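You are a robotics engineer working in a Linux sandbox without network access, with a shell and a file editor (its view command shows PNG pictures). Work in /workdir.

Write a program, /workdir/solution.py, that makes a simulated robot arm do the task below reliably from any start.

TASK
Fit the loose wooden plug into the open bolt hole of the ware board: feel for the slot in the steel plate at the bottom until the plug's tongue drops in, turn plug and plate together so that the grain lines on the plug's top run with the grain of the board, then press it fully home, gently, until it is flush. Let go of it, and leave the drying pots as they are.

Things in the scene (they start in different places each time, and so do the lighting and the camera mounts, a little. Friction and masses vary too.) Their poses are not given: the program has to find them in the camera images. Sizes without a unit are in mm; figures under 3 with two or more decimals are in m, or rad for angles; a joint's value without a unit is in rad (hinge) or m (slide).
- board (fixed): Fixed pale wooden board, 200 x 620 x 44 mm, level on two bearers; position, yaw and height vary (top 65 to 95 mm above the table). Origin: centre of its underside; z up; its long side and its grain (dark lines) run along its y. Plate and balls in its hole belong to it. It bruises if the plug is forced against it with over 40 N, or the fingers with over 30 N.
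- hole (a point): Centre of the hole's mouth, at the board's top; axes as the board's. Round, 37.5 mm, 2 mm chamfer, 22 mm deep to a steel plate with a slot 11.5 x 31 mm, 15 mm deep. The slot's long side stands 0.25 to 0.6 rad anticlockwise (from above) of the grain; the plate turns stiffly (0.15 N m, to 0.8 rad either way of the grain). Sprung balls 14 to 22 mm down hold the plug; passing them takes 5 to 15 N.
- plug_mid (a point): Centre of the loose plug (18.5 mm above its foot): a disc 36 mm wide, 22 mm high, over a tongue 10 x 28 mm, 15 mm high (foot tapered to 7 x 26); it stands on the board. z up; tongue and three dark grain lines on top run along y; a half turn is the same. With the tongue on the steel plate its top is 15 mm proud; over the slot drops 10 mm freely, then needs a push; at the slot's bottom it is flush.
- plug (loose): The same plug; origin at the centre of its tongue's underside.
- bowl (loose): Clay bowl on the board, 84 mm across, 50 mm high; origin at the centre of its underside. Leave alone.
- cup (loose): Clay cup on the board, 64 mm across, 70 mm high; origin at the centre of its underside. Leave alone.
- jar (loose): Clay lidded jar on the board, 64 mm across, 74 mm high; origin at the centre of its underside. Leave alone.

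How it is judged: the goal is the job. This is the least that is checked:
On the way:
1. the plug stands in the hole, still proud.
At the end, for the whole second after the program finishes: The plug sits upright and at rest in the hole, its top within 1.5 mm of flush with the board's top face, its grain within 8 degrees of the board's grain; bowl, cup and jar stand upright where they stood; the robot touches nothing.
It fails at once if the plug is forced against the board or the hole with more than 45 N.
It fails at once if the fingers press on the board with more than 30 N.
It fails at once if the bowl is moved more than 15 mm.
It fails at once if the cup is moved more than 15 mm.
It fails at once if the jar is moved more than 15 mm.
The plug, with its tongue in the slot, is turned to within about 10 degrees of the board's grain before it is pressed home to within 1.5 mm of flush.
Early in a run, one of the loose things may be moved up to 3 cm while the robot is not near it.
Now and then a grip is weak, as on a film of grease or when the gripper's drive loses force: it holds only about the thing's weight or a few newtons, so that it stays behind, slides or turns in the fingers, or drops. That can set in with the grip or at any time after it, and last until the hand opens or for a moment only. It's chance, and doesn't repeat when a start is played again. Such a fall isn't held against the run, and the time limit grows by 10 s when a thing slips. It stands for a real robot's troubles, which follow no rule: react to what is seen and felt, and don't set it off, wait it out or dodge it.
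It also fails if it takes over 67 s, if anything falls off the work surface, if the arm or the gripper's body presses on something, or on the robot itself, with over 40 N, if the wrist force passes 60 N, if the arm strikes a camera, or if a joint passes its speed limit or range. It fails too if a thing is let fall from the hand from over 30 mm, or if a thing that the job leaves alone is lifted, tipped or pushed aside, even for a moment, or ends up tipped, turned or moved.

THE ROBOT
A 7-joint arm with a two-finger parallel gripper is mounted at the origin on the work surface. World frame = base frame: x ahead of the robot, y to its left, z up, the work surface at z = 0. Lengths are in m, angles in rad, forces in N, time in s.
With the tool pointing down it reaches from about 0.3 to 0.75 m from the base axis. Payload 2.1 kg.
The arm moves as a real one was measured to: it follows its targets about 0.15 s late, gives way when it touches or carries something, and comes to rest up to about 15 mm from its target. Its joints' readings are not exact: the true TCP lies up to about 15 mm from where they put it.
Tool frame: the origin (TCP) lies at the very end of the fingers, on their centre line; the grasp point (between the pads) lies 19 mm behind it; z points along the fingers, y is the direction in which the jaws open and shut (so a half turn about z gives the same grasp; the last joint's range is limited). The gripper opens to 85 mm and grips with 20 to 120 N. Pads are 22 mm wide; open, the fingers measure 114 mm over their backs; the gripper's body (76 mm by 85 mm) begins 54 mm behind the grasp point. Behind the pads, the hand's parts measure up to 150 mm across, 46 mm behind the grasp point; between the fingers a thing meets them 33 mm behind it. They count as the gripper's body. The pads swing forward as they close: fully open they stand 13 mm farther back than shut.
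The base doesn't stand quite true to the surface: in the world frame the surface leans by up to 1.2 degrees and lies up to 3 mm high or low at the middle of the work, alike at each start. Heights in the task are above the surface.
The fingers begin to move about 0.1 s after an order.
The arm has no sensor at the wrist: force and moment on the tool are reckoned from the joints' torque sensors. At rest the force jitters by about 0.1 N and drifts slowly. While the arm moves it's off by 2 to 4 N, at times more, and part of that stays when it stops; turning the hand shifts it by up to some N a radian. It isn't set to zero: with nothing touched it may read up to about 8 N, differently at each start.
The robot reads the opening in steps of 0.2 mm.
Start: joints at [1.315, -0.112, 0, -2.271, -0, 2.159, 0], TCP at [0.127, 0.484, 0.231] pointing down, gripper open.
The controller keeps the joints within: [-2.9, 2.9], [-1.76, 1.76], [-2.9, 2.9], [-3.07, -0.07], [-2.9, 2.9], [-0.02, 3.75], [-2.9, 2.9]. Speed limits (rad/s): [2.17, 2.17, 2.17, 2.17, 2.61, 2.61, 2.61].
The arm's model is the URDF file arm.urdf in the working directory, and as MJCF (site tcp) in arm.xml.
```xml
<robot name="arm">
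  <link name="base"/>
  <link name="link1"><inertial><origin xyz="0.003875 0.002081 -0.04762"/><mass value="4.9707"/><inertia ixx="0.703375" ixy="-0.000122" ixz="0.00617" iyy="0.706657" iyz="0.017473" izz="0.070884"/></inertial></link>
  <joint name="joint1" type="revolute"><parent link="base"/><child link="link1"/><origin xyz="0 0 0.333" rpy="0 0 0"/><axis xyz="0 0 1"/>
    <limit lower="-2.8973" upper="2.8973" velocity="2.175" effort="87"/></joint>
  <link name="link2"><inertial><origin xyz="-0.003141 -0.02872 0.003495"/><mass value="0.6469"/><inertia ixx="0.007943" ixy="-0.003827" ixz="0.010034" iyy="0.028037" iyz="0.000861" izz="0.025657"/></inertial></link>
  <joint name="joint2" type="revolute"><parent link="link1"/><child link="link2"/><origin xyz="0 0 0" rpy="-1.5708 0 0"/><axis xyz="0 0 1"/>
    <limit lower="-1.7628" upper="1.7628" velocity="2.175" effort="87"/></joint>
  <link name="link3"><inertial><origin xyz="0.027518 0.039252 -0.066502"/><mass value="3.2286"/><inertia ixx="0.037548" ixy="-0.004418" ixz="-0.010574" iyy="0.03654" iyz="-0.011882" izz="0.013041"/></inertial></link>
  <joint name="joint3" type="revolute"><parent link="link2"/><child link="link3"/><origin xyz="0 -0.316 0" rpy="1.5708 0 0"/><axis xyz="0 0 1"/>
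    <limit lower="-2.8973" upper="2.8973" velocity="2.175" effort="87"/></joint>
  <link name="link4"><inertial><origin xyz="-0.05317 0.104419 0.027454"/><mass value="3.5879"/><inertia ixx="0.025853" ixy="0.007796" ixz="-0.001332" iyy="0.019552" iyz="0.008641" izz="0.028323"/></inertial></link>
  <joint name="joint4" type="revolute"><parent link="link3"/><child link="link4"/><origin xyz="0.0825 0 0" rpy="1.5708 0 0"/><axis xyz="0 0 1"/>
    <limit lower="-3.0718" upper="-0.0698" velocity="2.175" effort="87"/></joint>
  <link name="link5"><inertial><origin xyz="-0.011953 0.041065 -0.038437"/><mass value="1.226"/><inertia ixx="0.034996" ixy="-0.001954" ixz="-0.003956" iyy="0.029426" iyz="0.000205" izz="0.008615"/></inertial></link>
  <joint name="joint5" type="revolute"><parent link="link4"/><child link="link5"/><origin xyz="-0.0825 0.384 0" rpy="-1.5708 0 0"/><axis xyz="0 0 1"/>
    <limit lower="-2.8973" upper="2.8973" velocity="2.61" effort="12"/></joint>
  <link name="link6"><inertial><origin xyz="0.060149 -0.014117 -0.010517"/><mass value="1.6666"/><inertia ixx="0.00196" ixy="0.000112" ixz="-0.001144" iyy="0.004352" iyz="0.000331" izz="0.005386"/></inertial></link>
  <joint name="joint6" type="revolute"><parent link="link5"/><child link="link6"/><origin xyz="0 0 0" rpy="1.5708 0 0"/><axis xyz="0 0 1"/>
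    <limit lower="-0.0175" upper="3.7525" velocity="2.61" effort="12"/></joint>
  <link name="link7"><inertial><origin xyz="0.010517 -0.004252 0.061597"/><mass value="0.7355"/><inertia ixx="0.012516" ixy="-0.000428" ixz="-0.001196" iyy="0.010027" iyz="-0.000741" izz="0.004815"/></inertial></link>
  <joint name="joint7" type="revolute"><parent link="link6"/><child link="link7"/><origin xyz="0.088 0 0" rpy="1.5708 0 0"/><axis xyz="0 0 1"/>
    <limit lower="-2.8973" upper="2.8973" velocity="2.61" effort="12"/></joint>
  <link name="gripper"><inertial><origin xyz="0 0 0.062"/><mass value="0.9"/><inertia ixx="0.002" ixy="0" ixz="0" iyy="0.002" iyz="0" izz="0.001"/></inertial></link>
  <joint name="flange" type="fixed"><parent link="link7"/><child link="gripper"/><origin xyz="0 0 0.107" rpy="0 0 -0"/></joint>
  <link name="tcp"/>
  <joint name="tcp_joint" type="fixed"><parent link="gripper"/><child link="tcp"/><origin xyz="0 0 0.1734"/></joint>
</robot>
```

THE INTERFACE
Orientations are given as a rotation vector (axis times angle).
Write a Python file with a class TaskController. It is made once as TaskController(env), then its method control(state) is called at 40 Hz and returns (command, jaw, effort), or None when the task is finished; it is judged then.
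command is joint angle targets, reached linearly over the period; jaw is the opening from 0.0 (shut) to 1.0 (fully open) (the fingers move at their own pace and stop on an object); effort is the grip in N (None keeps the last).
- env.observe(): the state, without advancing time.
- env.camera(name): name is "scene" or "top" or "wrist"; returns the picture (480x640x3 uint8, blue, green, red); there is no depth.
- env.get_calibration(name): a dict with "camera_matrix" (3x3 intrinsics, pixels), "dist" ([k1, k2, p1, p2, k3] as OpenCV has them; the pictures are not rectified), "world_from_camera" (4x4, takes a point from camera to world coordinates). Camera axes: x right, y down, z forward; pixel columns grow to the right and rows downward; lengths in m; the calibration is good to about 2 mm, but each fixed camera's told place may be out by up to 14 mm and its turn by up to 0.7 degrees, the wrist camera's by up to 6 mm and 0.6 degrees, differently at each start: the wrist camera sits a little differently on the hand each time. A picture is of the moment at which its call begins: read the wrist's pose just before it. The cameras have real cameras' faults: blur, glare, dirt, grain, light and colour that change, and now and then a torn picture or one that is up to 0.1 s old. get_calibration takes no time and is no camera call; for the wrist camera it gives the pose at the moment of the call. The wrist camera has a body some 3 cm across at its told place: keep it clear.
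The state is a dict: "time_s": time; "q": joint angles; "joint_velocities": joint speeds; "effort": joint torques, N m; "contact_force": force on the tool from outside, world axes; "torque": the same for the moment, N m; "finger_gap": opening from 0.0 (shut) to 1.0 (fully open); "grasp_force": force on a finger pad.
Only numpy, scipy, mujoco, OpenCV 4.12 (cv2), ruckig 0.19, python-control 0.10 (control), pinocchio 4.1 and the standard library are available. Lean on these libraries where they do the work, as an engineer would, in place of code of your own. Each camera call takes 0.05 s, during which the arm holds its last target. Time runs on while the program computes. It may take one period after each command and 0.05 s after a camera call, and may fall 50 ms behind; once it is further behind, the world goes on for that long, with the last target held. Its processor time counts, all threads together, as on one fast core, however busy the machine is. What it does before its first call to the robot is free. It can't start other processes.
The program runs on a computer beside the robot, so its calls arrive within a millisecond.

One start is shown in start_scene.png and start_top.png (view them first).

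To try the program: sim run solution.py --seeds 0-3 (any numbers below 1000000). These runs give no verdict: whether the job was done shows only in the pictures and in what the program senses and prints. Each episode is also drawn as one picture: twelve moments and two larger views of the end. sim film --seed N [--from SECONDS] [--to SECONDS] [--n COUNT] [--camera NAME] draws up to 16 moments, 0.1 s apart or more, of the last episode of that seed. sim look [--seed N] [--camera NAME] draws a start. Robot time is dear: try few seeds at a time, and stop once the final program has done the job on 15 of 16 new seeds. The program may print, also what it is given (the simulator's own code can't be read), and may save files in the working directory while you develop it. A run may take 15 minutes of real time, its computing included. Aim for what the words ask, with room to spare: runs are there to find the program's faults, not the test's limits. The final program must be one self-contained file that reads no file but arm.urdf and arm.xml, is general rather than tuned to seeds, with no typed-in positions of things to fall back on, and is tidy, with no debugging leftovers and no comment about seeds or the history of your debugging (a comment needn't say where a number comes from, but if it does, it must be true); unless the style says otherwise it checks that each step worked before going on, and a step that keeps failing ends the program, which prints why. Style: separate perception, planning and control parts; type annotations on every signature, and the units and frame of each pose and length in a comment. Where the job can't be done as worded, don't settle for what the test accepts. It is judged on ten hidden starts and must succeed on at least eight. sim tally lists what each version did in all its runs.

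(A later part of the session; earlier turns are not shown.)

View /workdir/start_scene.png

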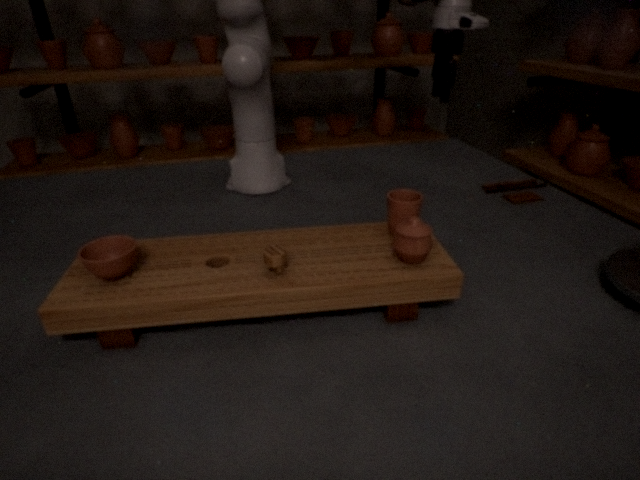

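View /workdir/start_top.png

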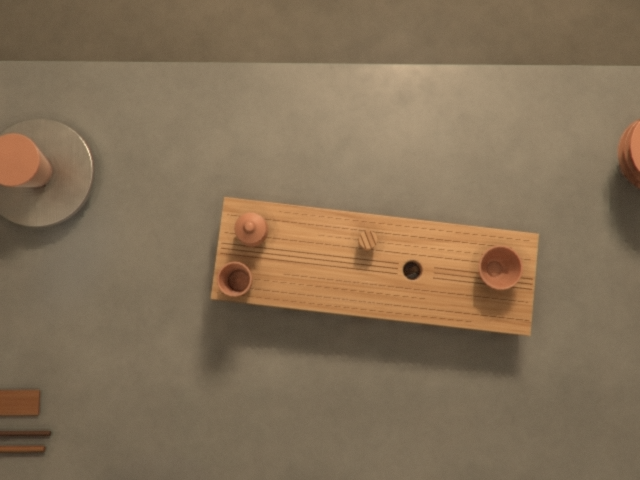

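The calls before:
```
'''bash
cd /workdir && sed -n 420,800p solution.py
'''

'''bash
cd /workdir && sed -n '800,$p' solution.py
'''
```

```text
            end.points += offsets.mean() * end.across
        self.marks, self.ends = self.marks[:3] + thin, ends

    def update(self, view: View) -> None:
        """Fit the lines first, then slide the pose along them to where the bold ones stop."""
        spread = Spread((0.003,) * 3, (0.005,) * 3)
        rough = by_clarity(view, self.marks, poses_around(
            self.pose, span(0.007, 0.001), 0, span(0.003, 0.003), 0, 0, 0), 0.002)[0]
        fit = fit_pose(view, self.marks, rough, spread, (0.003, 0.0015))
        if fit.support[0] < 0.12:
            raise Setback("the board is not clear in the wrist picture")
        slides = poses_around(fit.pose, 0, span(0.014, 0.0005), 0, 0, 0, 0)
        shown = np.array([
            np.minimum(showing(view, end, slides, 0.001),
                       showing(view, Marks(Look.LINE, end.points - 0.002 * end.across, X, Y),
                               slides, 0.002))
            for end in self.ends]).sum(axis=2)
        best = shown.sum(axis=0).argmax()
        seen = [end for end, clarity in zip(self.ends, shown[:, best]) if clarity > 1.2]
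        self.hole_placed = bool(seen)
        if seen:
            fit = fit_pose(view, self.marks + seen, slides[best], spread, (0.0012,))
        self.pose = fit.pose


def ring(angles: Array) -> Array:
    """Unit vectors (n, 3) at these angles (rad) from x about z."""
    return np.c_[np.cos(angles), np.sin(angles), np.zeros_like(angles)]


PLUG_LINES = [Marks(Look.LINE, grid(x, span(end - 0.003, 0.002), 0), X, Y)
              for x, end in zip(BOLD_LINES, PLUG_LINE_ENDS)]
PLUG_ENDS = [Marks(Look.LINE_END, np.c_[BOLD_LINES, side * np.array(PLUG_LINE_ENDS), np.zeros(3)],
                   side * Y, X) for side in (-1, 1)]
RIM = ring(np.radians(grid((0, 180), (35, 42, 68, 74, 80, 100, 106, 112, 138, 145)).sum(-1).ravel()))
PLUG_MARKS = PLUG_LINES + PLUG_ENDS + [Marks(Look.EDGE, RIM * 0.0178, RIM, np.cross(RIM, Z), 0.5)]
PLUG_STANDING = Spread((0.003, 0.003, 0.0001), (0.002, 0.002, 0.1))
PLUG_IN_HOLE = Spread((0.0003, 0.0003, 0.003), (0.01, 0.01, 0.1))
PLUG_ASLANT = Spread((0.0015, 0.0015, 0.001), (0.1, 0.1, 0.1), -0.018)  # about the hole's neck
PLUG_HELD = Spread((0.0003, 0.0001, 0.002), (0.002, 0.03, 0.1), -0.003)


def best_of(fits: list[Optional[Fit]]) -> Optional[Fit]:
    return min(filter(None, fits), key=lambda fit: sum(fit.miss), default=None)


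def fit_plug(view: View, guesses: Array, spread: Spread, marks: list[Marks] = PLUG_MARKS,
             starts: int = 1) -> Optional[Fit]:
    """The plug fitted from the best few guesses (n, 4, 4), or None if its top is not there."""
    fit = best_of([fit_pose(view, marks, guess, spread, (0.002, 0.001))
                   for guess in by_clarity(view, marks, guesses, 0.002)[:starts]])
    _, middling, worst = sorted(fit.miss[:len(PLUG_LINES)])
    return fit if middling < 0.35 and worst < 0.8 else None


def plug_near(view: View, world_from_hole: Array, hole_from_plug: Array) -> Optional[Fit]:
    """The plug standing on the board within some mm of where it is expected."""
    places = poses_around(pose((*hole_from_plug[:2, 3], PLUG_HEIGHT)),
                          span(0.004, 0.001), span(0.011, 0.001), 0, 0, 0, span(0.1, 0.05))
    return fit_plug(view, world_from_hole @ places @ pose(turn=grain_angle(hole_from_plug) * Z),
                    PLUG_STANDING)


def plug_in_hand(view: View, expected: Array) -> Optional[Fit]:
    """The held plug, which may have slid or swung between pads that hide all but its lines."""
    guesses = poses_around(expected, 0, 0, span(0.006, 0.001), 0, span(0.3, 0.05), span(0.3, 0.05))
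    return fit_plug(view, guesses, PLUG_HELD, PLUG_LINES)


def plug_in_hole(view: View, world_from_hole: Array) -> Optional[Fit]:
    """The plug upright in the hole, at any depth."""
    guesses = poses_around(world_from_hole, 0, 0, np.arange(0, PROUD_ON_PLATE + 0.002, 0.001),
                           0, 0, span(np.pi / 2, 0.05))
    return fit_plug(view, guesses, PLUG_IN_HOLE)


def plug_aslant(view: View, world_from_hole: Array) -> Optional[Fit]:
    """The plug with its tongue on the plate and its disc leaning on the hole's rim."""
    neck = world_from_hole @ pose((PROUD_ON_PLATE + PLUG_ASLANT.pivot) * Z)
    leans = np.array([neck @ pose(shift * way, lean * np.cross(Z, way))
                      for way in ring(np.arange(24) * np.pi / 12)
                      for lean in (0.08, 0.16, 0.24, 0.32, 0.4) for shift in span(0.002, 0.001)])
    turns = poses_around(pose(-PLUG_ASLANT.pivot * Z), 0, 0, 0, 0, 0, span(np.pi / 2, 0.08))
    return fit_plug(view, (leans[:, None] @ turns).reshape(-1, 4, 4), PLUG_ASLANT, starts=10)


def plug_standing(view: View, world_from_hole: Array) -> Optional[Fit]:
    """The plug standing anywhere on the board, found by matching its three lines."""
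    step = 0.0008  # m
    points = grid(span(0.12, step), span(0.26, step), PLUG_HEIGHT)[:, :, 0]
    tan = np.nan_to_num(view.sample(view.tan, apply(world_from_hole, points)), nan=1.0)
    closed = cv2.morphologyEx(tan, cv2.MORPH_CLOSE, np.ones((7, 7), np.uint8))
    darkness = np.clip(1 - tan / closed, 0, 0.4) * (closed > 0.3 * np.percentile(closed, 90))
    darkness += 0.03 * (np.indices(darkness.shape).sum(axis=0) % 2)  # no match on a blank patch
    patch = grid(span(0.024, step), span(0.024, step), 0)[:, :, 0]
    middle, matches = len(patch) // 2, []
    for yaw in np.linspace(0, np.pi, 24, endpoint=False):
        x, y, _ = np.moveaxis(apply(pose(turn=-yaw * Z), patch), -1, 0)
        lines = sum(np.exp(-((x - line) / 0.0013) ** 2) * (np.abs(y) < end)
                    for line, end in zip(BOLD_LINES, PLUG_LINE_ENDS))
        match = cv2.matchTemplate(darkness, lines.astype(np.float32), cv2.TM_CCOEFF_NORMED)
        _, score, _, (column, row) = cv2.minMaxLoc(match)
        matches.append((score, pose(points[row + middle, column + middle], yaw * Z)))
    matches.sort(key=lambda scored: -scored[0])
    return best_of([plug_near(view, world_from_hole, guess) for _, guess in matches[:3]])


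def find_plug(view: View, world_from_hole: Array) -> Optional[Fit]:
    """The plug in the hole or standing on the board; one that has fallen over is not found."""
    return (plug_in_hole(view, world_from_hole) or plug_standing(view, world_from_hole)
            or plug_aslant(view, world_from_hole))


# ----------------------------------------------------------------------------------------------
# Planning
# ----------------------------------------------------------------------------------------------

GRIP_DEPTH = 0.007  # m of the plug's side between the pads; the rest is free to enter the slot
TIP_CLEARANCE = 0.0015  # m, least height of the fingertips, hole z
DROP_CLEARANCE = 0.0035  # m, the same while the tongue may drop and the arm overshoot
CARRY_HEIGHT = PLUG_HEIGHT + 0.004  # m, hole z of the plug's top: low, so a dropped plug stands
ENTRY_HEIGHT = 0.026  # m, the same with the tongue in the hole and the disc just above it
LONGEST_LEG = 0.07  # m carried on the joint readings alone
LAST_STOP = 0.038  # m from the hole's axis, where the plug's foot is still over wood
OVERLOOK_HEIGHT = 0.085  # m, hole z of the TCP; the open fingers then clear the pots
READY_GAP = 0.056  # m, opening of the fingers round the plug
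ENTRY_ANGLE = SLOT_RANGE[1] + 0.05  # rad from the grain at which the feeling starts
GRAIN_TOLERANCE = np.radians(4.5)
FLUSH = 0.0009  # m, hole z of the plug's top at or below which it is home
LEAST_TO_GRIP = 0.0033  # m that the plug must stand proud for the fingers to turn it
UPRIGHT = 0.12  # rad, greatest tilt that counts as upright
POINTING_DOWN = pose(turn=np.pi * X)  # the tool in a frame with z up, jaws along its y


@dataclass(frozen=True)
class Pace:
    speed: float  # m/s
    acceleration: float  # m/s^2
    turn_rate: float  # rad/s


TRAVEL, CAREFUL = Pace(0.40, 0.7, 1.1), Pace(0.07, 0.2, 1.1)


class Stage(Enum):
    """How far the job has got."""
    LOOSE = "loose"
    ON_PLATE = "in the hole, on the plate"
    ASKEW = "in the slot, askew to the grain"
    PROUD = "in the slot, still proud"
    HOME = "flush"


def off_axis(hole_from_plug: Array) -> float:
    """How far (m) the plug's top is from the hole's axis."""
    return float(np.hypot(*hole_from_plug[:2, 3]))


def stage_of(hole_from_plug: Array) -> Stage:
    height = hole_from_plug[2, 3]
    if (off_axis(hole_from_plug) > 0.004 or tilt(hole_from_plug) > UPRIGHT
            or height > PROUD_ON_PLATE + 0.004):
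        return Stage.LOOSE
    if height > (PROUD_ON_PLATE + PROUD_ON_BALLS) / 2:
        return Stage.ON_PLATE
    if height > LEAST_TO_GRIP and abs(grain_angle(hole_from_plug)) > GRAIN_TOLERANCE:
        return Stage.ASKEW
    return Stage.PROUD if height > FLUSH else Stage.HOME


def nearest_half_turn(frame: Array, direction: Array) -> Array:
    """The pose or its half turn about z, whichever has its y nearer to `direction`."""
    return frame @ pose(turn=np.pi * Z * (frame[:3, 1] @ direction < 0))


def hand_over(frame: Array, height: float, gap: float) -> Array:
    """The tool's pose with the fingertips, open by `gap` m, `height` m up the frame's z axis."""
    return frame @ pose((height - fingertip_setback(gap)) * Z) @ POINTING_DOWN


def grasp(hole_from_plug: Array, jaws: Array, back_off: float = 0.0) -> Array:
    """hole_from_tool for taking the plug by its disc, or `back_off` m short of that.

    The jaws close along the tongue, on which the plug stands firmest, or else level across a
    leaning plug; of the two ways round, the one nearer to `jaws` (hole frame) is taken.
    """
    depth = min(GRIP_DEPTH, hole_from_plug[2, 3] - TIP_CLEARANCE)
    frame, lean = hole_from_plug @ pose(-depth * Z), tilt(hole_from_plug)
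    if lean > UPRIGHT:
        level = np.cross(Z, frame[:3, 2]) / np.sin(lean)
        frame = (pose(frame[:3, 3], lean * level)
                 @ pose(turn=np.arctan2(-level[0], level[1]) * Z))
    return hand_over(nearest_half_turn(frame, jaws), back_off, PLUG_WIDTH)


def next_stop(hole_from_plug: Array) -> Array:
    """hole_from_plug at the end of the next leg of the carry to the hole.

    The plug goes tongue first: if the grip fails, the pads push it along upright.
    """
    (x, y, _), away = hole_from_plug[:3, 3], off_axis(hole_from_plug)
    heading = half_turn_angle(np.arctan2(-x, y))
    if tilt(hole_from_plug) > UPRIGHT or abs(
            half_turn_angle(heading - grain_angle(hole_from_plug))) > 0.2:
        return pose((x, y, CARRY_HEIGHT), heading * Z)
    legs = np.ceil((away - LAST_STOP - 0.008) / LONGEST_LEG)
    share = 1 - (1 - LAST_STOP / away) / legs if legs > 0 else 0.0
    turn = turn_between(np.eye(4), hole_from_plug)[2]
    return pose((share * x, share * y, CARRY_HEIGHT), turn * Z)


def room_below(hole_from_tool: Array, hole_from_plug: Array, clearance: float) -> float:
    """How far (m) the hand can sink with its tips `clearance` m up and the plug off the balls."""
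    corners = grid((-PAD_HALF_WIDTH, PAD_HALF_WIDTH), np.array([-1, 1]) * (
        PLUG_WIDTH / 2 + PAD_FACES[1]), -fingertip_setback(PLUG_WIDTH))
    return max(0.0, min(apply(hole_from_tool, corners)[..., 2].min() - clearance,
                        hole_from_plug[2, 3] - PROUD_ON_BALLS - 0.002))


def straight_path(start: Array, end: Array, pace: Pace) -> Iterator[Array]:
    """Poses, one per period, along a jerk-limited straight line; all in one frame."""
    shift, turn = end[:3, 3] - start[:3, 3], turn_between(start, end)
    length = max(np.linalg.norm(shift), np.linalg.norm(turn) * pace.speed / pace.turn_rate, 1e-6)
    request, timing = ruckig.InputParameter(1), ruckig.Trajectory(1)
    request.current_position, request.target_position = [0.0], [length]
    request.max_velocity, request.max_acceleration = [pace.speed], [pace.acceleration]
    request.max_jerk = [6 * pace.acceleration]
    ruckig.Ruckig(1).calculate(request, timing)
    for time in np.arange(PERIOD, timing.duration + PERIOD, PERIOD):
        share = timing.at_time(min(time, timing.duration))[0][0] / length
        between = pose(turn=share * turn) @ start
        between[:3, 3] = start[:3, 3] + share * shift
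        yield between


class Kinematics:
    """The arm's model; poses are world_from_tool and Jacobians are in world axes."""

    USED = [0, 1, 3, 4, 5, 6]  # the third joint keeps its angle, which keeps the elbow up

    def __init__(self) -> None:
        self.model = mujoco.MjModel.from_xml_path("arm.xml")
        self.data = mujoco.MjData(self.model)

    def forward(self, q: Array) -> Array:
        self.data.qpos[:] = q
        mujoco.mj_fwdPosition(self.model, self.data)
        result = pose(self.data.site("tcp").xpos)
        result[:3, :3] = self.data.site("tcp").xmat.reshape(3, 3)
        return result

    def jacobian(self, q: Array, at_flange: bool = False) -> Array:
        self.forward(q)
        result, hand = np.zeros((6, 7)), self.data.body("gripper")
        point = hand.xpos if at_flange else self.data.site("tcp").xpos
        mujoco.mj_jac(self.model, self.data, result[:3], result[3:], point, hand.id)
        return result

    def inertial_torque(self, q: Array, acceleration: Array) -> Array:
        self.forward(q)
        result = np.zeros(7)
        mujoco.mj_mulM(self.model, self.data, result, acceleration)
        return result

    def joint_motion(self, q: Array, motion: Array) -> Array:
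        """The joint motion (rad) for a small motion (m, rad; world axes) of the tool."""
        result = np.zeros(7)
        result[self.USED] = np.linalg.solve(self.jacobian(q)[:, self.USED], motion)
        return result

    def inverse(self, goal: Array, near: Array) -> Array:
        q = near
        for _ in range(10):
            now = self.forward(q)
            error = np.r_[goal[:3, 3] - now[:3, 3], turn_between(now, goal)]
            if np.abs(error).max() < 1e-6:
                low, high = self.model.jnt_range.T
                if np.all((q > low + 0.05) & (q < high - 0.05)):
                    return q
                break
            q = q + self.joint_motion(q, error)
        raise Failure("a pose is out of the arm's reach")


# ----------------------------------------------------------------------------------------------
# Control
# ----------------------------------------------------------------------------------------------

class Servo:
    """Turns tool poses into joint targets for an arm that is a lagging spring with dry friction.

    A target is set off from the wanted joint angles by as much as makes the arm's springs give
    the torque that the motion, the friction and the load ask for. The figures are rounded from
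    a fit to the arm's logged torques.
    """

    JOINT_SPRING = np.diag([40.0, 32, 50, 26, 35, 25, 10])  # N m/rad
    JOINT_DAMPER = np.diag([4.0, 6, 5, 5, 3, 2, 1])  # N m s/rad
    FLANGE_SPRING = np.diag([700.0] * 3 + [14.0] * 3)  # N/m, N m/rad
    FLANGE_DAMPER = np.diag([30.0] * 3 + [1.8] * 3)  # N s/m, N m s/rad
    FRICTION = np.array([0.75, 1.27, 0.66, 0.87, 0.78, 0.87, 0.47])  # N m
    SAG = np.array([0.05, -1.55, 0.0, 0.7, 0.05, 0.05, 0.05])  # N m of weight left uncarried
    LAG = 4  # periods
    PUSH_SPRING = 850.0  # N/m along the push

    def __init__(self, kinematics: Kinematics, q: Array) -> None:
        self.kinematics = kinematics
        self.load = self.SAG.copy()  # N m, trimmed while the arm is free
        self.reset(q)

    def reset(self, q: Array) -> None:
        """Take these joint angles (rad) as the wanted ones, at rest."""
        self.wanted = deque([np.array(q)] * self.LAG, maxlen=self.LAG)
        self.speed = np.zeros(7)  # rad/s
        self.goal = self.kinematics.forward(q)  # world_from_tool

    def target(self, q: Array, torque: Array) -> Array:
        """The target at which the arm, standing at `q`, gives this torque besides its load."""
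        flange = self.kinematics.jacobian(q, at_flange=True)
        spring = self.JOINT_SPRING + flange.T @ self.FLANGE_SPRING @ flange
        return q + np.linalg.solve(spring, torque + self.load)

    def advance(self, goal: Array) -> tuple[Array, Array]:
        """Move the wanted pose on to `goal`; returns its joint angles and the motion's torque."""
        q = self.kinematics.inverse(goal, self.wanted[-1])
        speed = (q - self.wanted[-1]) / PERIOD
        flange = self.kinematics.jacobian(q, at_flange=True)
        torque = ((self.JOINT_DAMPER + flange.T @ self.FLANGE_DAMPER @ flange) @ speed
                  + self.kinematics.inertial_torque(q, np.clip((speed - self.speed) / PERIOD, -4, 4)))
        self.wanted.append(q)
        self.speed, self.goal = speed, goal
        return q, torque

    def track(self, goal: Array, measured: Array) -> Array:
        """Follow `goal` (world_from_tool) through free space."""
        error = self.wanted[0] - measured
        q, torque = self.advance(goal)
        slide = np.clip((self.speed + error / 0.15) / 0.002, -1, 1)
        self.load += 0.5 * PERIOD * self.FRICTION * np.clip(error / 0.002, -1, 1)
        self.load = np.clip(self.load, self.SAG - 1.5, self.SAG + 1.5)
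        return self.target(q, torque + self.FRICTION * slide)

    def push(self, goal: Array, measured: Array, direction: Array) -> Array:
        """Pull the tool to `goal` by a spring along `direction` (world), yielding sideways."""
        q, torque = self.advance(goal)
        lead = max(0.0, (goal[:3, 3] - self.kinematics.forward(measured)[:3, 3]) @ direction)
        stopped = self.kinematics.inverse(pose(-lead * direction) @ goal, q)
        onward = self.kinematics.joint_motion(stopped, np.r_[direction, 0, 0, 0])
        slide = np.clip((0.01 * onward + self.speed) / 0.004, -1, 1)
        press = self.kinematics.jacobian(stopped)[:3].T @ direction * self.PUSH_SPRING * lead
        return self.target(stopped, torque + self.FRICTION * slide + press)

    def rest(self, measured: Array) -> Array:
        """Stand still where the arm is, held by its own friction."""
        return self.target(measured, np.zeros(7))


class Robot:
    """The arm's and the hand's motions. Each is a generator of commands."""

    GRIP = 35.0  # N
    FORCE_LIMIT = 33.0  # N

    def __init__(self, state: State) -> None:
        self.state = state
        self.kinematics = Kinematics()
        self.servo = Servo(self.kinematics, state["q"])
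        self.opening = FULL_GAP  # m, as ordered
        self.force_zero = np.array(state["contact_force"])  # N, world

    @property
    def tool(self) -> Array:
        """world_from_tool by the joint readings."""
        return self.kinematics.forward(self.state["q"])

    @property
    def gap(self) -> float:
        """The opening (m)."""
        return self.state["finger_gap"] * FULL_GAP

    @property
```

```text
    @property
    def force(self) -> Array:
        """Force on the tool (N, world) since it was last zeroed."""
        return self.state["contact_force"] - self.force_zero

    @property
    def holding(self) -> bool:
        """Whether the fingers are shut on something as wide as the plug."""
        return self.opening == 0 and abs(self.gap - PLUG_WIDTH) < 0.006

    @property
    def grip_firm(self) -> bool:
        return self.state["grasp_force"] > 0.85 * self.GRIP

    def command(self, target: Array) -> Command:
        return target, self.opening / FULL_GAP, self.GRIP

    def move(self, goal: Array, pace: Pace, tolerance: float = 0.002,
             alarm: Callable[[], bool] = lambda: False) -> Steps:
        """Go straight to `goal` (world_from_tool), and take a moment to get within `tolerance` m.

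        Halts and returns False if the alarm goes.
        """
        path = list(straight_path(self.servo.goal, goal, pace))
        for count, step in enumerate(path + [goal] * 32):
            if alarm():
                yield from self.halt()
                return False
            if np.linalg.norm(self.force) > self.FORCE_LIMIT:
                raise Setback("something is in the hand's way")
            if (count >= len(path) + Servo.LAG and distance(self.tool, goal) < tolerance
                    and np.abs(self.state["joint_velocities"]).max() < 0.02):
                break
            yield self.command(self.servo.track(step, self.state["q"]))
        if distance(self.tool, goal) > 0.008:
            raise Setback("the arm is held back from where it should go")
        return True

    def rest(self, duration: float) -> Steps:
        """Stand still for `duration` s."""
        for _ in range(round(duration / PERIOD)):
            yield self.command(self.servo.rest(self.state["q"]))

    def zero_force(self) -> Steps:
        readings = []
        for command in self.rest(0.15):
            yield command
            readings.append(self.state["contact_force"])
        self.force_zero = np.mean(readings, axis=0)

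    def set_jaws(self, opening: float) -> Steps:
        """Order an opening (m) and stand still until the fingers have stopped."""
        self.opening = opening
        yield from self.rest(0.2)
        for _ in range(15):
            before = self.gap
            yield from self.rest(0.075)
            if abs(self.gap - before) < 0.0003:
                return

    def halt(self) -> Steps:
        """Stop moving or pushing, and go on from where the tool comes to rest."""
        target = self.servo.rest(self.state["q"])
        for _ in range(2 * Servo.LAG):
            yield self.command(target)
        self.servo.reset(self.kinematics.inverse(self.tool, self.servo.wanted[-1]))


class Descent:
    """Lowers the tool along the board's normal with a limited force, and turns it meanwhile."""

    def __init__(self, robot: Robot, world_from_hole: Array, travel: float) -> None:
        self.robot, self.world_from_hole = robot, world_from_hole
        self.start = inverse(world_from_hole) @ robot.servo.goal  # hole_from_tool
        self.floor = self.height - travel  # m, hole z to which the TCP may sink
        self.wanted = self.start[2, 3]  # m, hole z of the TCP
        self.turned = 0.0  # rad about the hole's axis since the start

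    @property
    def height(self) -> float:
        """Hole z of the TCP (m)."""
        return (inverse(self.world_from_hole) @ self.robot.tool)[2, 3]

    @property
    def force(self) -> float:
        """Force (N) with which the tool is felt to bear down."""
        return self.robot.force @ self.world_from_hole[:3, 2]

    @property
    def landed(self) -> bool:
        return self.height < self.floor + 0.0008

    def step(self, speed: float, force: float) -> Command:
        """Go down at `speed` (m/s) unless that takes more than `force` (N)."""
        if np.linalg.norm(self.robot.force) > Robot.FORCE_LIMIT:
            raise Setback("the force rose too high")
        lowest = max(self.height - force / Servo.PUSH_SPRING, self.floor)
        self.wanted = np.clip(lowest, self.wanted - speed * PERIOD, self.wanted + speed * PERIOD)
        goal = pose(turn=self.turned * Z) @ self.start
        goal[2, 3] = self.wanted
        return self.robot.command(self.robot.servo.push(
            self.world_from_hole @ goal, self.robot.state["q"], -self.world_from_hole[:3, 2]))

    def lower(self, speed: float, force: float) -> Steps:
        """Go down until the floor is reached or the tool stands against `force` (N)."""
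        recent: deque[tuple[float, float]] = deque(maxlen=2 * Servo.LAG)
        for _ in range(round(5.0 / PERIOD)):
            yield self.step(speed, force)
            recent.append((self.wanted, self.height))
            if self.landed or (len(recent) == recent.maxlen
                               and np.ptp(recent, axis=0).max() < 0.0002):
                return

    def turn(self, angle: float, rate: float, force: float,
             until: Callable[[], bool] = lambda: False) -> Steps:
        """Turn to `angle` (rad from the start) at `rate` (rad/s), bearing down with `force` (N)."""
        dwell = 2 * Servo.LAG  # periods at the end, for the arm to catch up
        while dwell and not until():
            self.turned = float(np.clip(angle, self.turned - rate * PERIOD,
                                        self.turned + rate * PERIOD))
            dwell -= self.turned == angle
            yield self.step(0.015, force)


class TaskController:
    """Looks how far the job has got, does the next step, and looks again."""

    MAX_ROUNDS = 9
    SET_DOWN_FORCE, INSERT_FORCE, FEEL_FORCE = 3.0, 9.0, 4.0  # N
    PRESS_FORCES = (11.0, 17.0, 23.0)  # N; each only if the one before was not enough

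    def __init__(self, env: Any) -> None:
        cv2.setNumThreads(1)
        self.env = env
        self.robot = Robot(env.observe())
        self.tool_from_camera = (inverse(self.robot.tool)
                                 @ env.get_calibration("wrist")["world_from_camera"])
        self.board = BoardTracker(np.eye(4))
        self.board_centre = np.zeros(3)  # m, hole frame
        self.plug = np.eye(4)  # hole_from_plug as last seen
        self.tool_from_plug = np.eye(4)  # as last seen, while the plug is held
        self.as_gripped = np.eye(4)  # tool_from_plug when it was gripped, or last slipped
        self.job = self.run()

    def control(self, state: State) -> Optional[Command]:
        self.robot.state = state
        try:
            return next(self.job, None)
        except (Failure, Setback) as reason:
            self.report(f"giving up: {reason}")
            return None

    def report(self, text: str) -> None:
        print(f"{self.robot.state['time_s']:5.1f} s  {text}")

    @property
    def hole_from_tool(self) -> Array:
        return inverse(self.board.pose) @ self.robot.tool

    def go(self, hole_from_tool: Array, pace: Pace, tolerance: float = 0.002) -> Steps:
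        yield from self.robot.move(self.board.pose @ hole_from_tool, pace, tolerance)

    def overlook(self, x: float, y: float, z: float = OVERLOOK_HEIGHT) -> Steps:
        """Take the open hand to this place (m, hole frame) with its jaws along the grain."""
        self.robot.opening = FULL_GAP
        yield from self.go(pose((x, y, z)) @ POINTING_DOWN, TRAVEL)

    # Looking

    def picture(self, name: str) -> View:
        """A picture from this camera, in the world frame."""
        self.robot.state = self.env.observe()
        calibration = self.env.get_calibration(name)
        camera = (self.robot.tool @ self.tool_from_camera if name == "wrist"
                  else calibration["world_from_camera"])
        return View(self.env.camera(name), calibration, camera)

    def look(self, measure: Callable[[View], Array], camera: str = "wrist",
             agreement: float = 0.001) -> Steps:
        """Stand still and measure a pose until two pictures agree on it within `agreement` m."""
        yield from self.robot.rest(0.2)
        results, reason = [], Setback("the pictures do not agree")
        for attempt in range(5):
            try:
                result = measure(self.picture(camera))
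            except Setback as setback:
                reason = setback
                if attempt > 0 and not results:
                    break
            else:
                if any(distance(result, earlier) < agreement for earlier in results):
                    return result
                results.append(result)
            yield from self.robot.rest(PERIOD)
        raise reason

    def look_at_plug(self, search: Callable[[View], Optional[Fit]], jaws: Array,
                     agreement: float = 0.001) -> Steps:
        """Measure board and plug in the same pictures; the plug's y is kept near `jaws`."""
        def measure(view: View) -> Array:
            self.board.update(view)
            fit = search(view)
            if fit is None:
                raise Setback("the plug is not where it was looked for")
            return nearest_half_turn(inverse(self.board.pose) @ fit.pose, jaws)

        self.plug = yield from self.look(measure, agreement=agreement)

    def survey(self) -> Steps:
        """Find the board and the hole, and correct the wrist camera's mount."""
        def from_top(view: View) -> Array:
            self.board.pose, self.board_centre = survey_from_top(view)
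            return self.board.pose

        def acquire(view: View) -> Array:
            self.board.acquire(view)
            return self.board.pose

        def mount(view: View) -> Array:
            # Of pictures taken at different places, only the fingers are dark in all.
            view.light = np.max([view.light] + [other.light for other in others], axis=0)
            view.camera = self.tool_from_camera
            return measure_mount(view, self.robot.gap)

        def learn(view: View) -> Array:
            self.board.acquire(view)
            self.board.learn_grain(view)
            return self.board.pose

        yield from self.look(from_top, "top", agreement=0.01)
        yield from self.overlook(-0.01, self.board_centre[1] / 2, 0.16)
        yield from self.look(acquire, agreement=0.002)
        others = [self.picture("wrist")]
        yield from self.overlook(-0.021, 0.0)
        others.append(self.picture("wrist"))
        yield from self.overlook(-0.015, self.board_centre[1] / 2)
        self.tool_from_camera = yield from self.look(mount, agreement=0.0005)
        yield from self.look(learn)
        yield from self.overlook(0.03, 1.2 * self.board_centre[1])

    def search_for_plug(self) -> Steps:
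        """Find the plug from where the hand is, or else from other places over the board."""
        for x, y in ((0.02, 0.5), (-0.02, 1.5), (0.06, 2.0), (None, None)):
            try:
                yield from self.look_at_plug(
                    lambda view: find_plug(view, self.board.pose), Y, agreement=0.003)
                return
            except Setback as reason:
                if x is None:
                    raise Failure(f"the plug is lost: {reason}") from reason
                yield from self.rise(OVERLOOK_HEIGHT)
                yield from self.overlook(x, y * self.board_centre[1], OVERLOOK_HEIGHT + 0.02)

    def check_grip(self) -> Steps:
        """See how the plug sits in the fingers; returns whether it has moved in them."""
        if not self.robot.holding:
            raise Setback("the plug is not between the fingers")
        expected = self.robot.tool @ self.as_gripped
        yield from self.look_at_plug(lambda view: plug_in_hand(view, expected),
                                     (inverse(self.board.pose) @ expected)[:3, 1])
        self.tool_from_plug = inverse(self.hole_from_tool) @ self.plug
        self.report(f"   held {self.tool_from_plug[:3, 3] * 1e3} {np.degrees(turn_between(POINTING_DOWN, self.tool_from_plug))} at {self.plug[:3, 3] * 1e3} {np.degrees(grain_angle(self.plug)):.1f} grip {self.robot.state['grasp_force']:.0f} {self.board.hole_placed}")
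        slid = distance(self.as_gripped, self.tool_from_plug)
        swung = np.linalg.norm(turn_between(self.as_gripped, self.tool_from_plug))
        slipped = slid > 0.002 or swung > 0.07
        if slipped:
            self.as_gripped = self.tool_from_plug
            self.report(f"the plug has moved in the fingers by {slid * 1e3:.1f} mm "
                        f"and {np.degrees(swung):.0f} degrees")
        barely_held = -self.tool_from_plug[2, 3] < 0.0045
        dropped = slipped and self.plug[2, 3] < PLUG_HEIGHT + 0.0015
        if (barely_held or dropped) and off_axis(self.plug) > HOLE_RADIUS + 0.01:
            raise Setback("the plug has slid down to the board")
        return slipped

    # Doing

    def grip(self) -> Steps:
        """Come down round the plug, look again, and shut the fingers on it."""
        def again(view: View) -> Optional[Fit]:
            if off_axis(self.plug) > HOLE_RADIUS:
                return plug_near(view, self.board.pose, self.plug)
            return plug_in_hole(view, self.board.pose) or plug_aslant(view, self.board.pose)

        jaws = -grasp(self.plug, Y)[:3, 1]
        self.robot.opening = READY_GAP
        yield from self.go(grasp(self.plug, jaws, GRIP_DEPTH + 0.014), TRAVEL)
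        yield from self.look_at_plug(again, self.plug[:3, 1])
        for _ in range(3):
            yield from self.go(grasp(self.plug, jaws), CAREFUL, 0.0005)
            yield from self.look_at_plug(again, self.plug[:3, 1])
            if distance(self.hole_from_tool, grasp(self.plug, jaws)) < 0.001:
                break
        yield from self.robot.set_jaws(0.0)
        if not self.robot.holding:
            raise Setback("the fingers did not close on the plug")
        self.plug = nearest_half_turn(self.plug, jaws)
        self.tool_from_plug = inverse(self.hole_from_tool) @ self.plug
        self.tool_from_plug[1, 3] = 0.0  # the pads centre it
        self.as_gripped = self.tool_from_plug

    def carry_to(self, hole_from_plug: Array, tolerance: float = 0.002) -> Steps:
        """Move the held plug and check the grip, also on the way if it is felt to give."""
        for _ in range(3):
            firm = self.robot.grip_firm
            arrived = yield from self.robot.move(
                self.board.pose @ hole_from_plug @ inverse(self.tool_from_plug), CAREFUL, tolerance,
                alarm=lambda: not self.robot.holding or (firm and not self.robot.grip_firm))
            if not arrived:
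                self.report("the grip has given way")
            yield from self.check_grip()
            if arrived:
                return
        raise Setback("the grip keeps giving way")

    def bring_to_hole(self) -> Steps:
        """Lift the held plug a little, and carry it in short legs to over the hole."""
        yield from self.carry_to(pose((CARRY_HEIGHT - self.plug[2, 3]) * Z) @ self.plug)
        for _ in range(8):
            if off_axis(self.plug) < HOLE_RADIUS:
                return
            yield from self.carry_to(next_stop(self.plug))
        raise Setback("the plug does not get to the hole")

    def insert(self) -> Steps:
        """Centre the held plug in the hole's mouth, and lower it until its tongue meets the plate."""
        for _ in range(3):
            for _ in range(4):
                yield from self.carry_to(pose(ENTRY_HEIGHT * Z, ENTRY_ANGLE * Z), 0.0005)
                if self.board.hole_placed and off_axis(self.plug) < 0.001:
                    break
            yield from self.robot.zero_force()
            descent = Descent(self.robot, self.board.pose, self.plug[2, 3] - PROUD_ON_PLATE)
            yield from descent.lower(0.015, self.INSERT_FORCE)
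            yield from self.robot.halt()
            yield from self.check_grip()
            if self.plug[2, 3] < PROUD_ON_PLATE + 0.004:
                self.report(f"the plug is in the hole, {self.plug[2, 3] * 1e3:.1f} mm proud")
                return
            self.report("the plug caught on the rim")
        raise Setback("the plug does not go into the hole")

    def bear_down(self, clearance: float) -> Steps:
        """Sink the held plug as far as a light force takes it; returns the descent, to go on with."""
        if not self.robot.grip_firm:
            raise Setback("the grip is too weak to turn the plug")
        yield from self.robot.zero_force()
        descent = Descent(self.robot, self.board.pose,
                          room_below(self.hole_from_tool, self.plug, clearance))
        yield from descent.lower(0.015, self.FEEL_FORCE)
        return descent

    def feel_for_slot(self) -> Steps:
        """Turn the held plug on the plate, bearing down lightly, until its tongue drops in."""
        dropped_in = PROUD_ON_PLATE - 0.0025  # m, hole z of the plug's top
        if self.plug[2, 3] - room_below(self.hole_from_tool, self.plug, DROP_CLEARANCE) > dropped_in:
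            raise Setback("this grip leaves the tongue no room to drop")
        start = grain_angle(self.plug)
        descent = yield from self.bear_down(DROP_CLEARANCE)
        for end in (SLOT_RANGE[0] - 0.15, PLATE_RANGE, -PLATE_RANGE):
            yield from descent.turn(end - start, 0.3, self.FEEL_FORCE,
                                    until=lambda: descent.landed or not self.robot.grip_firm)
        yield from self.robot.halt()
        if (yield from self.check_grip()):
            raise Setback("the plug slipped while feeling for the slot")
        if self.plug[2, 3] > dropped_in:
            raise Setback("the tongue has not dropped into the slot")
        self.report(f"the tongue dropped in, {np.degrees(grain_angle(self.plug)):.0f} degrees "
                    "from the grain")

    def turn_to_grain(self) -> Steps:
        """Turn plug and plate; the plate trails by their play, so go that far past, and back."""
        start = grain_angle(self.plug)
        descent = yield from self.bear_down(TIP_CLEARANCE + 0.0005)
        for angle in (-np.sign(start) * SLOT_PLAY, 0.0):
            yield from descent.turn(angle - start, 0.45, self.FEEL_FORCE,
                                    until=lambda: not self.robot.grip_firm)

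    def press(self, least_force: float) -> Steps:
        """Press on the middle of the plug's top with the shut fingertips until it is flush."""
        yield from self.robot.set_jaws(0.0)
        yield from self.go(hand_over(np.eye(4), self.plug[2, 3] + 0.004, 0.0), CAREFUL, 0.001)
        yield from self.robot.zero_force()
        descent = Descent(self.robot, self.board.pose, travel=0.05)
        for force in self.PRESS_FORCES:
            yield from descent.lower(0.012, force)
            self.report(f"pressed with {descent.force:.0f} N to {descent.height * 1e3:.1f} mm")
            if descent.height < FLUSH / 2 and force >= least_force:
                return

    def rise(self, height: float) -> Steps:
        """Raise the TCP straight to at least `height` (m, hole z)."""
        now = inverse(self.board.pose) @ self.robot.servo.goal
        yield from self.go(pose(max(0.0, height - now[2, 3]) * Z) @ now, TRAVEL)

    def set_down(self) -> Steps:
        """Lower the held plug until it stands on the board or in the hole."""
        plug = self.hole_from_tool @ self.tool_from_plug
        standing = PROUD_ON_PLATE if off_axis(plug) < HOLE_RADIUS else PLUG_HEIGHT
        if plug[2, 3] > standing + 0.001:
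            yield from self.robot.zero_force()
            descent = Descent(self.robot, self.board.pose, plug[2, 3] - standing + 0.001)
            yield from descent.lower(0.015, self.SET_DOWN_FORCE)
            yield from self.robot.halt()

    def let_go(self) -> Steps:
        """Release the plug, and draw back far enough to see it."""
        yield from self.robot.halt()
        if self.robot.holding:
            yield from self.set_down()
            yield from self.robot.set_jaws(READY_GAP)
        yield from self.rise(self.hole_from_tool[2, 3] + 0.022)
        yield from self.robot.set_jaws(READY_GAP)

    def seat(self, stage: Stage) -> Steps:
        """Grip the plug, and take it from this stage to sitting in the slot along the grain."""
        yield from self.grip()
        if stage is Stage.LOOSE:
            if off_axis(self.plug) > HOLE_RADIUS:
                yield from self.bring_to_hole()
            yield from self.insert()
        if stage is not Stage.ASKEW:
            yield from self.feel_for_slot()
        yield from self.turn_to_grain()

    def run(self) -> Steps:
        yield from self.survey()
        press_forces = iter(self.PRESS_FORCES)
        for _ in range(self.MAX_ROUNDS):
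            yield from self.search_for_plug()
            stage, askew = stage_of(self.plug), np.degrees(grain_angle(self.plug))
            self.report(f"the plug is {stage.value}: top {self.plug[2, 3] * 1e3:.1f} mm above the "
                        f"board, {askew:.1f} degrees from the grain")
            if stage is Stage.HOME:
                yield from self.rise(OVERLOOK_HEIGHT)
                if abs(askew) > 8:
                    raise Failure("the plug is flush but askew, and cannot be gripped again")
                self.report("done")
                return
            try:
                if stage is Stage.PROUD:
                    yield from self.press(next(press_forces, self.PRESS_FORCES[-1]))
                else:
                    yield from self.seat(stage)
            except Setback as reason:
                self.report(f"setback: {reason}")
            yield from self.let_go()
        raise Failure("the steps keep failing")
```

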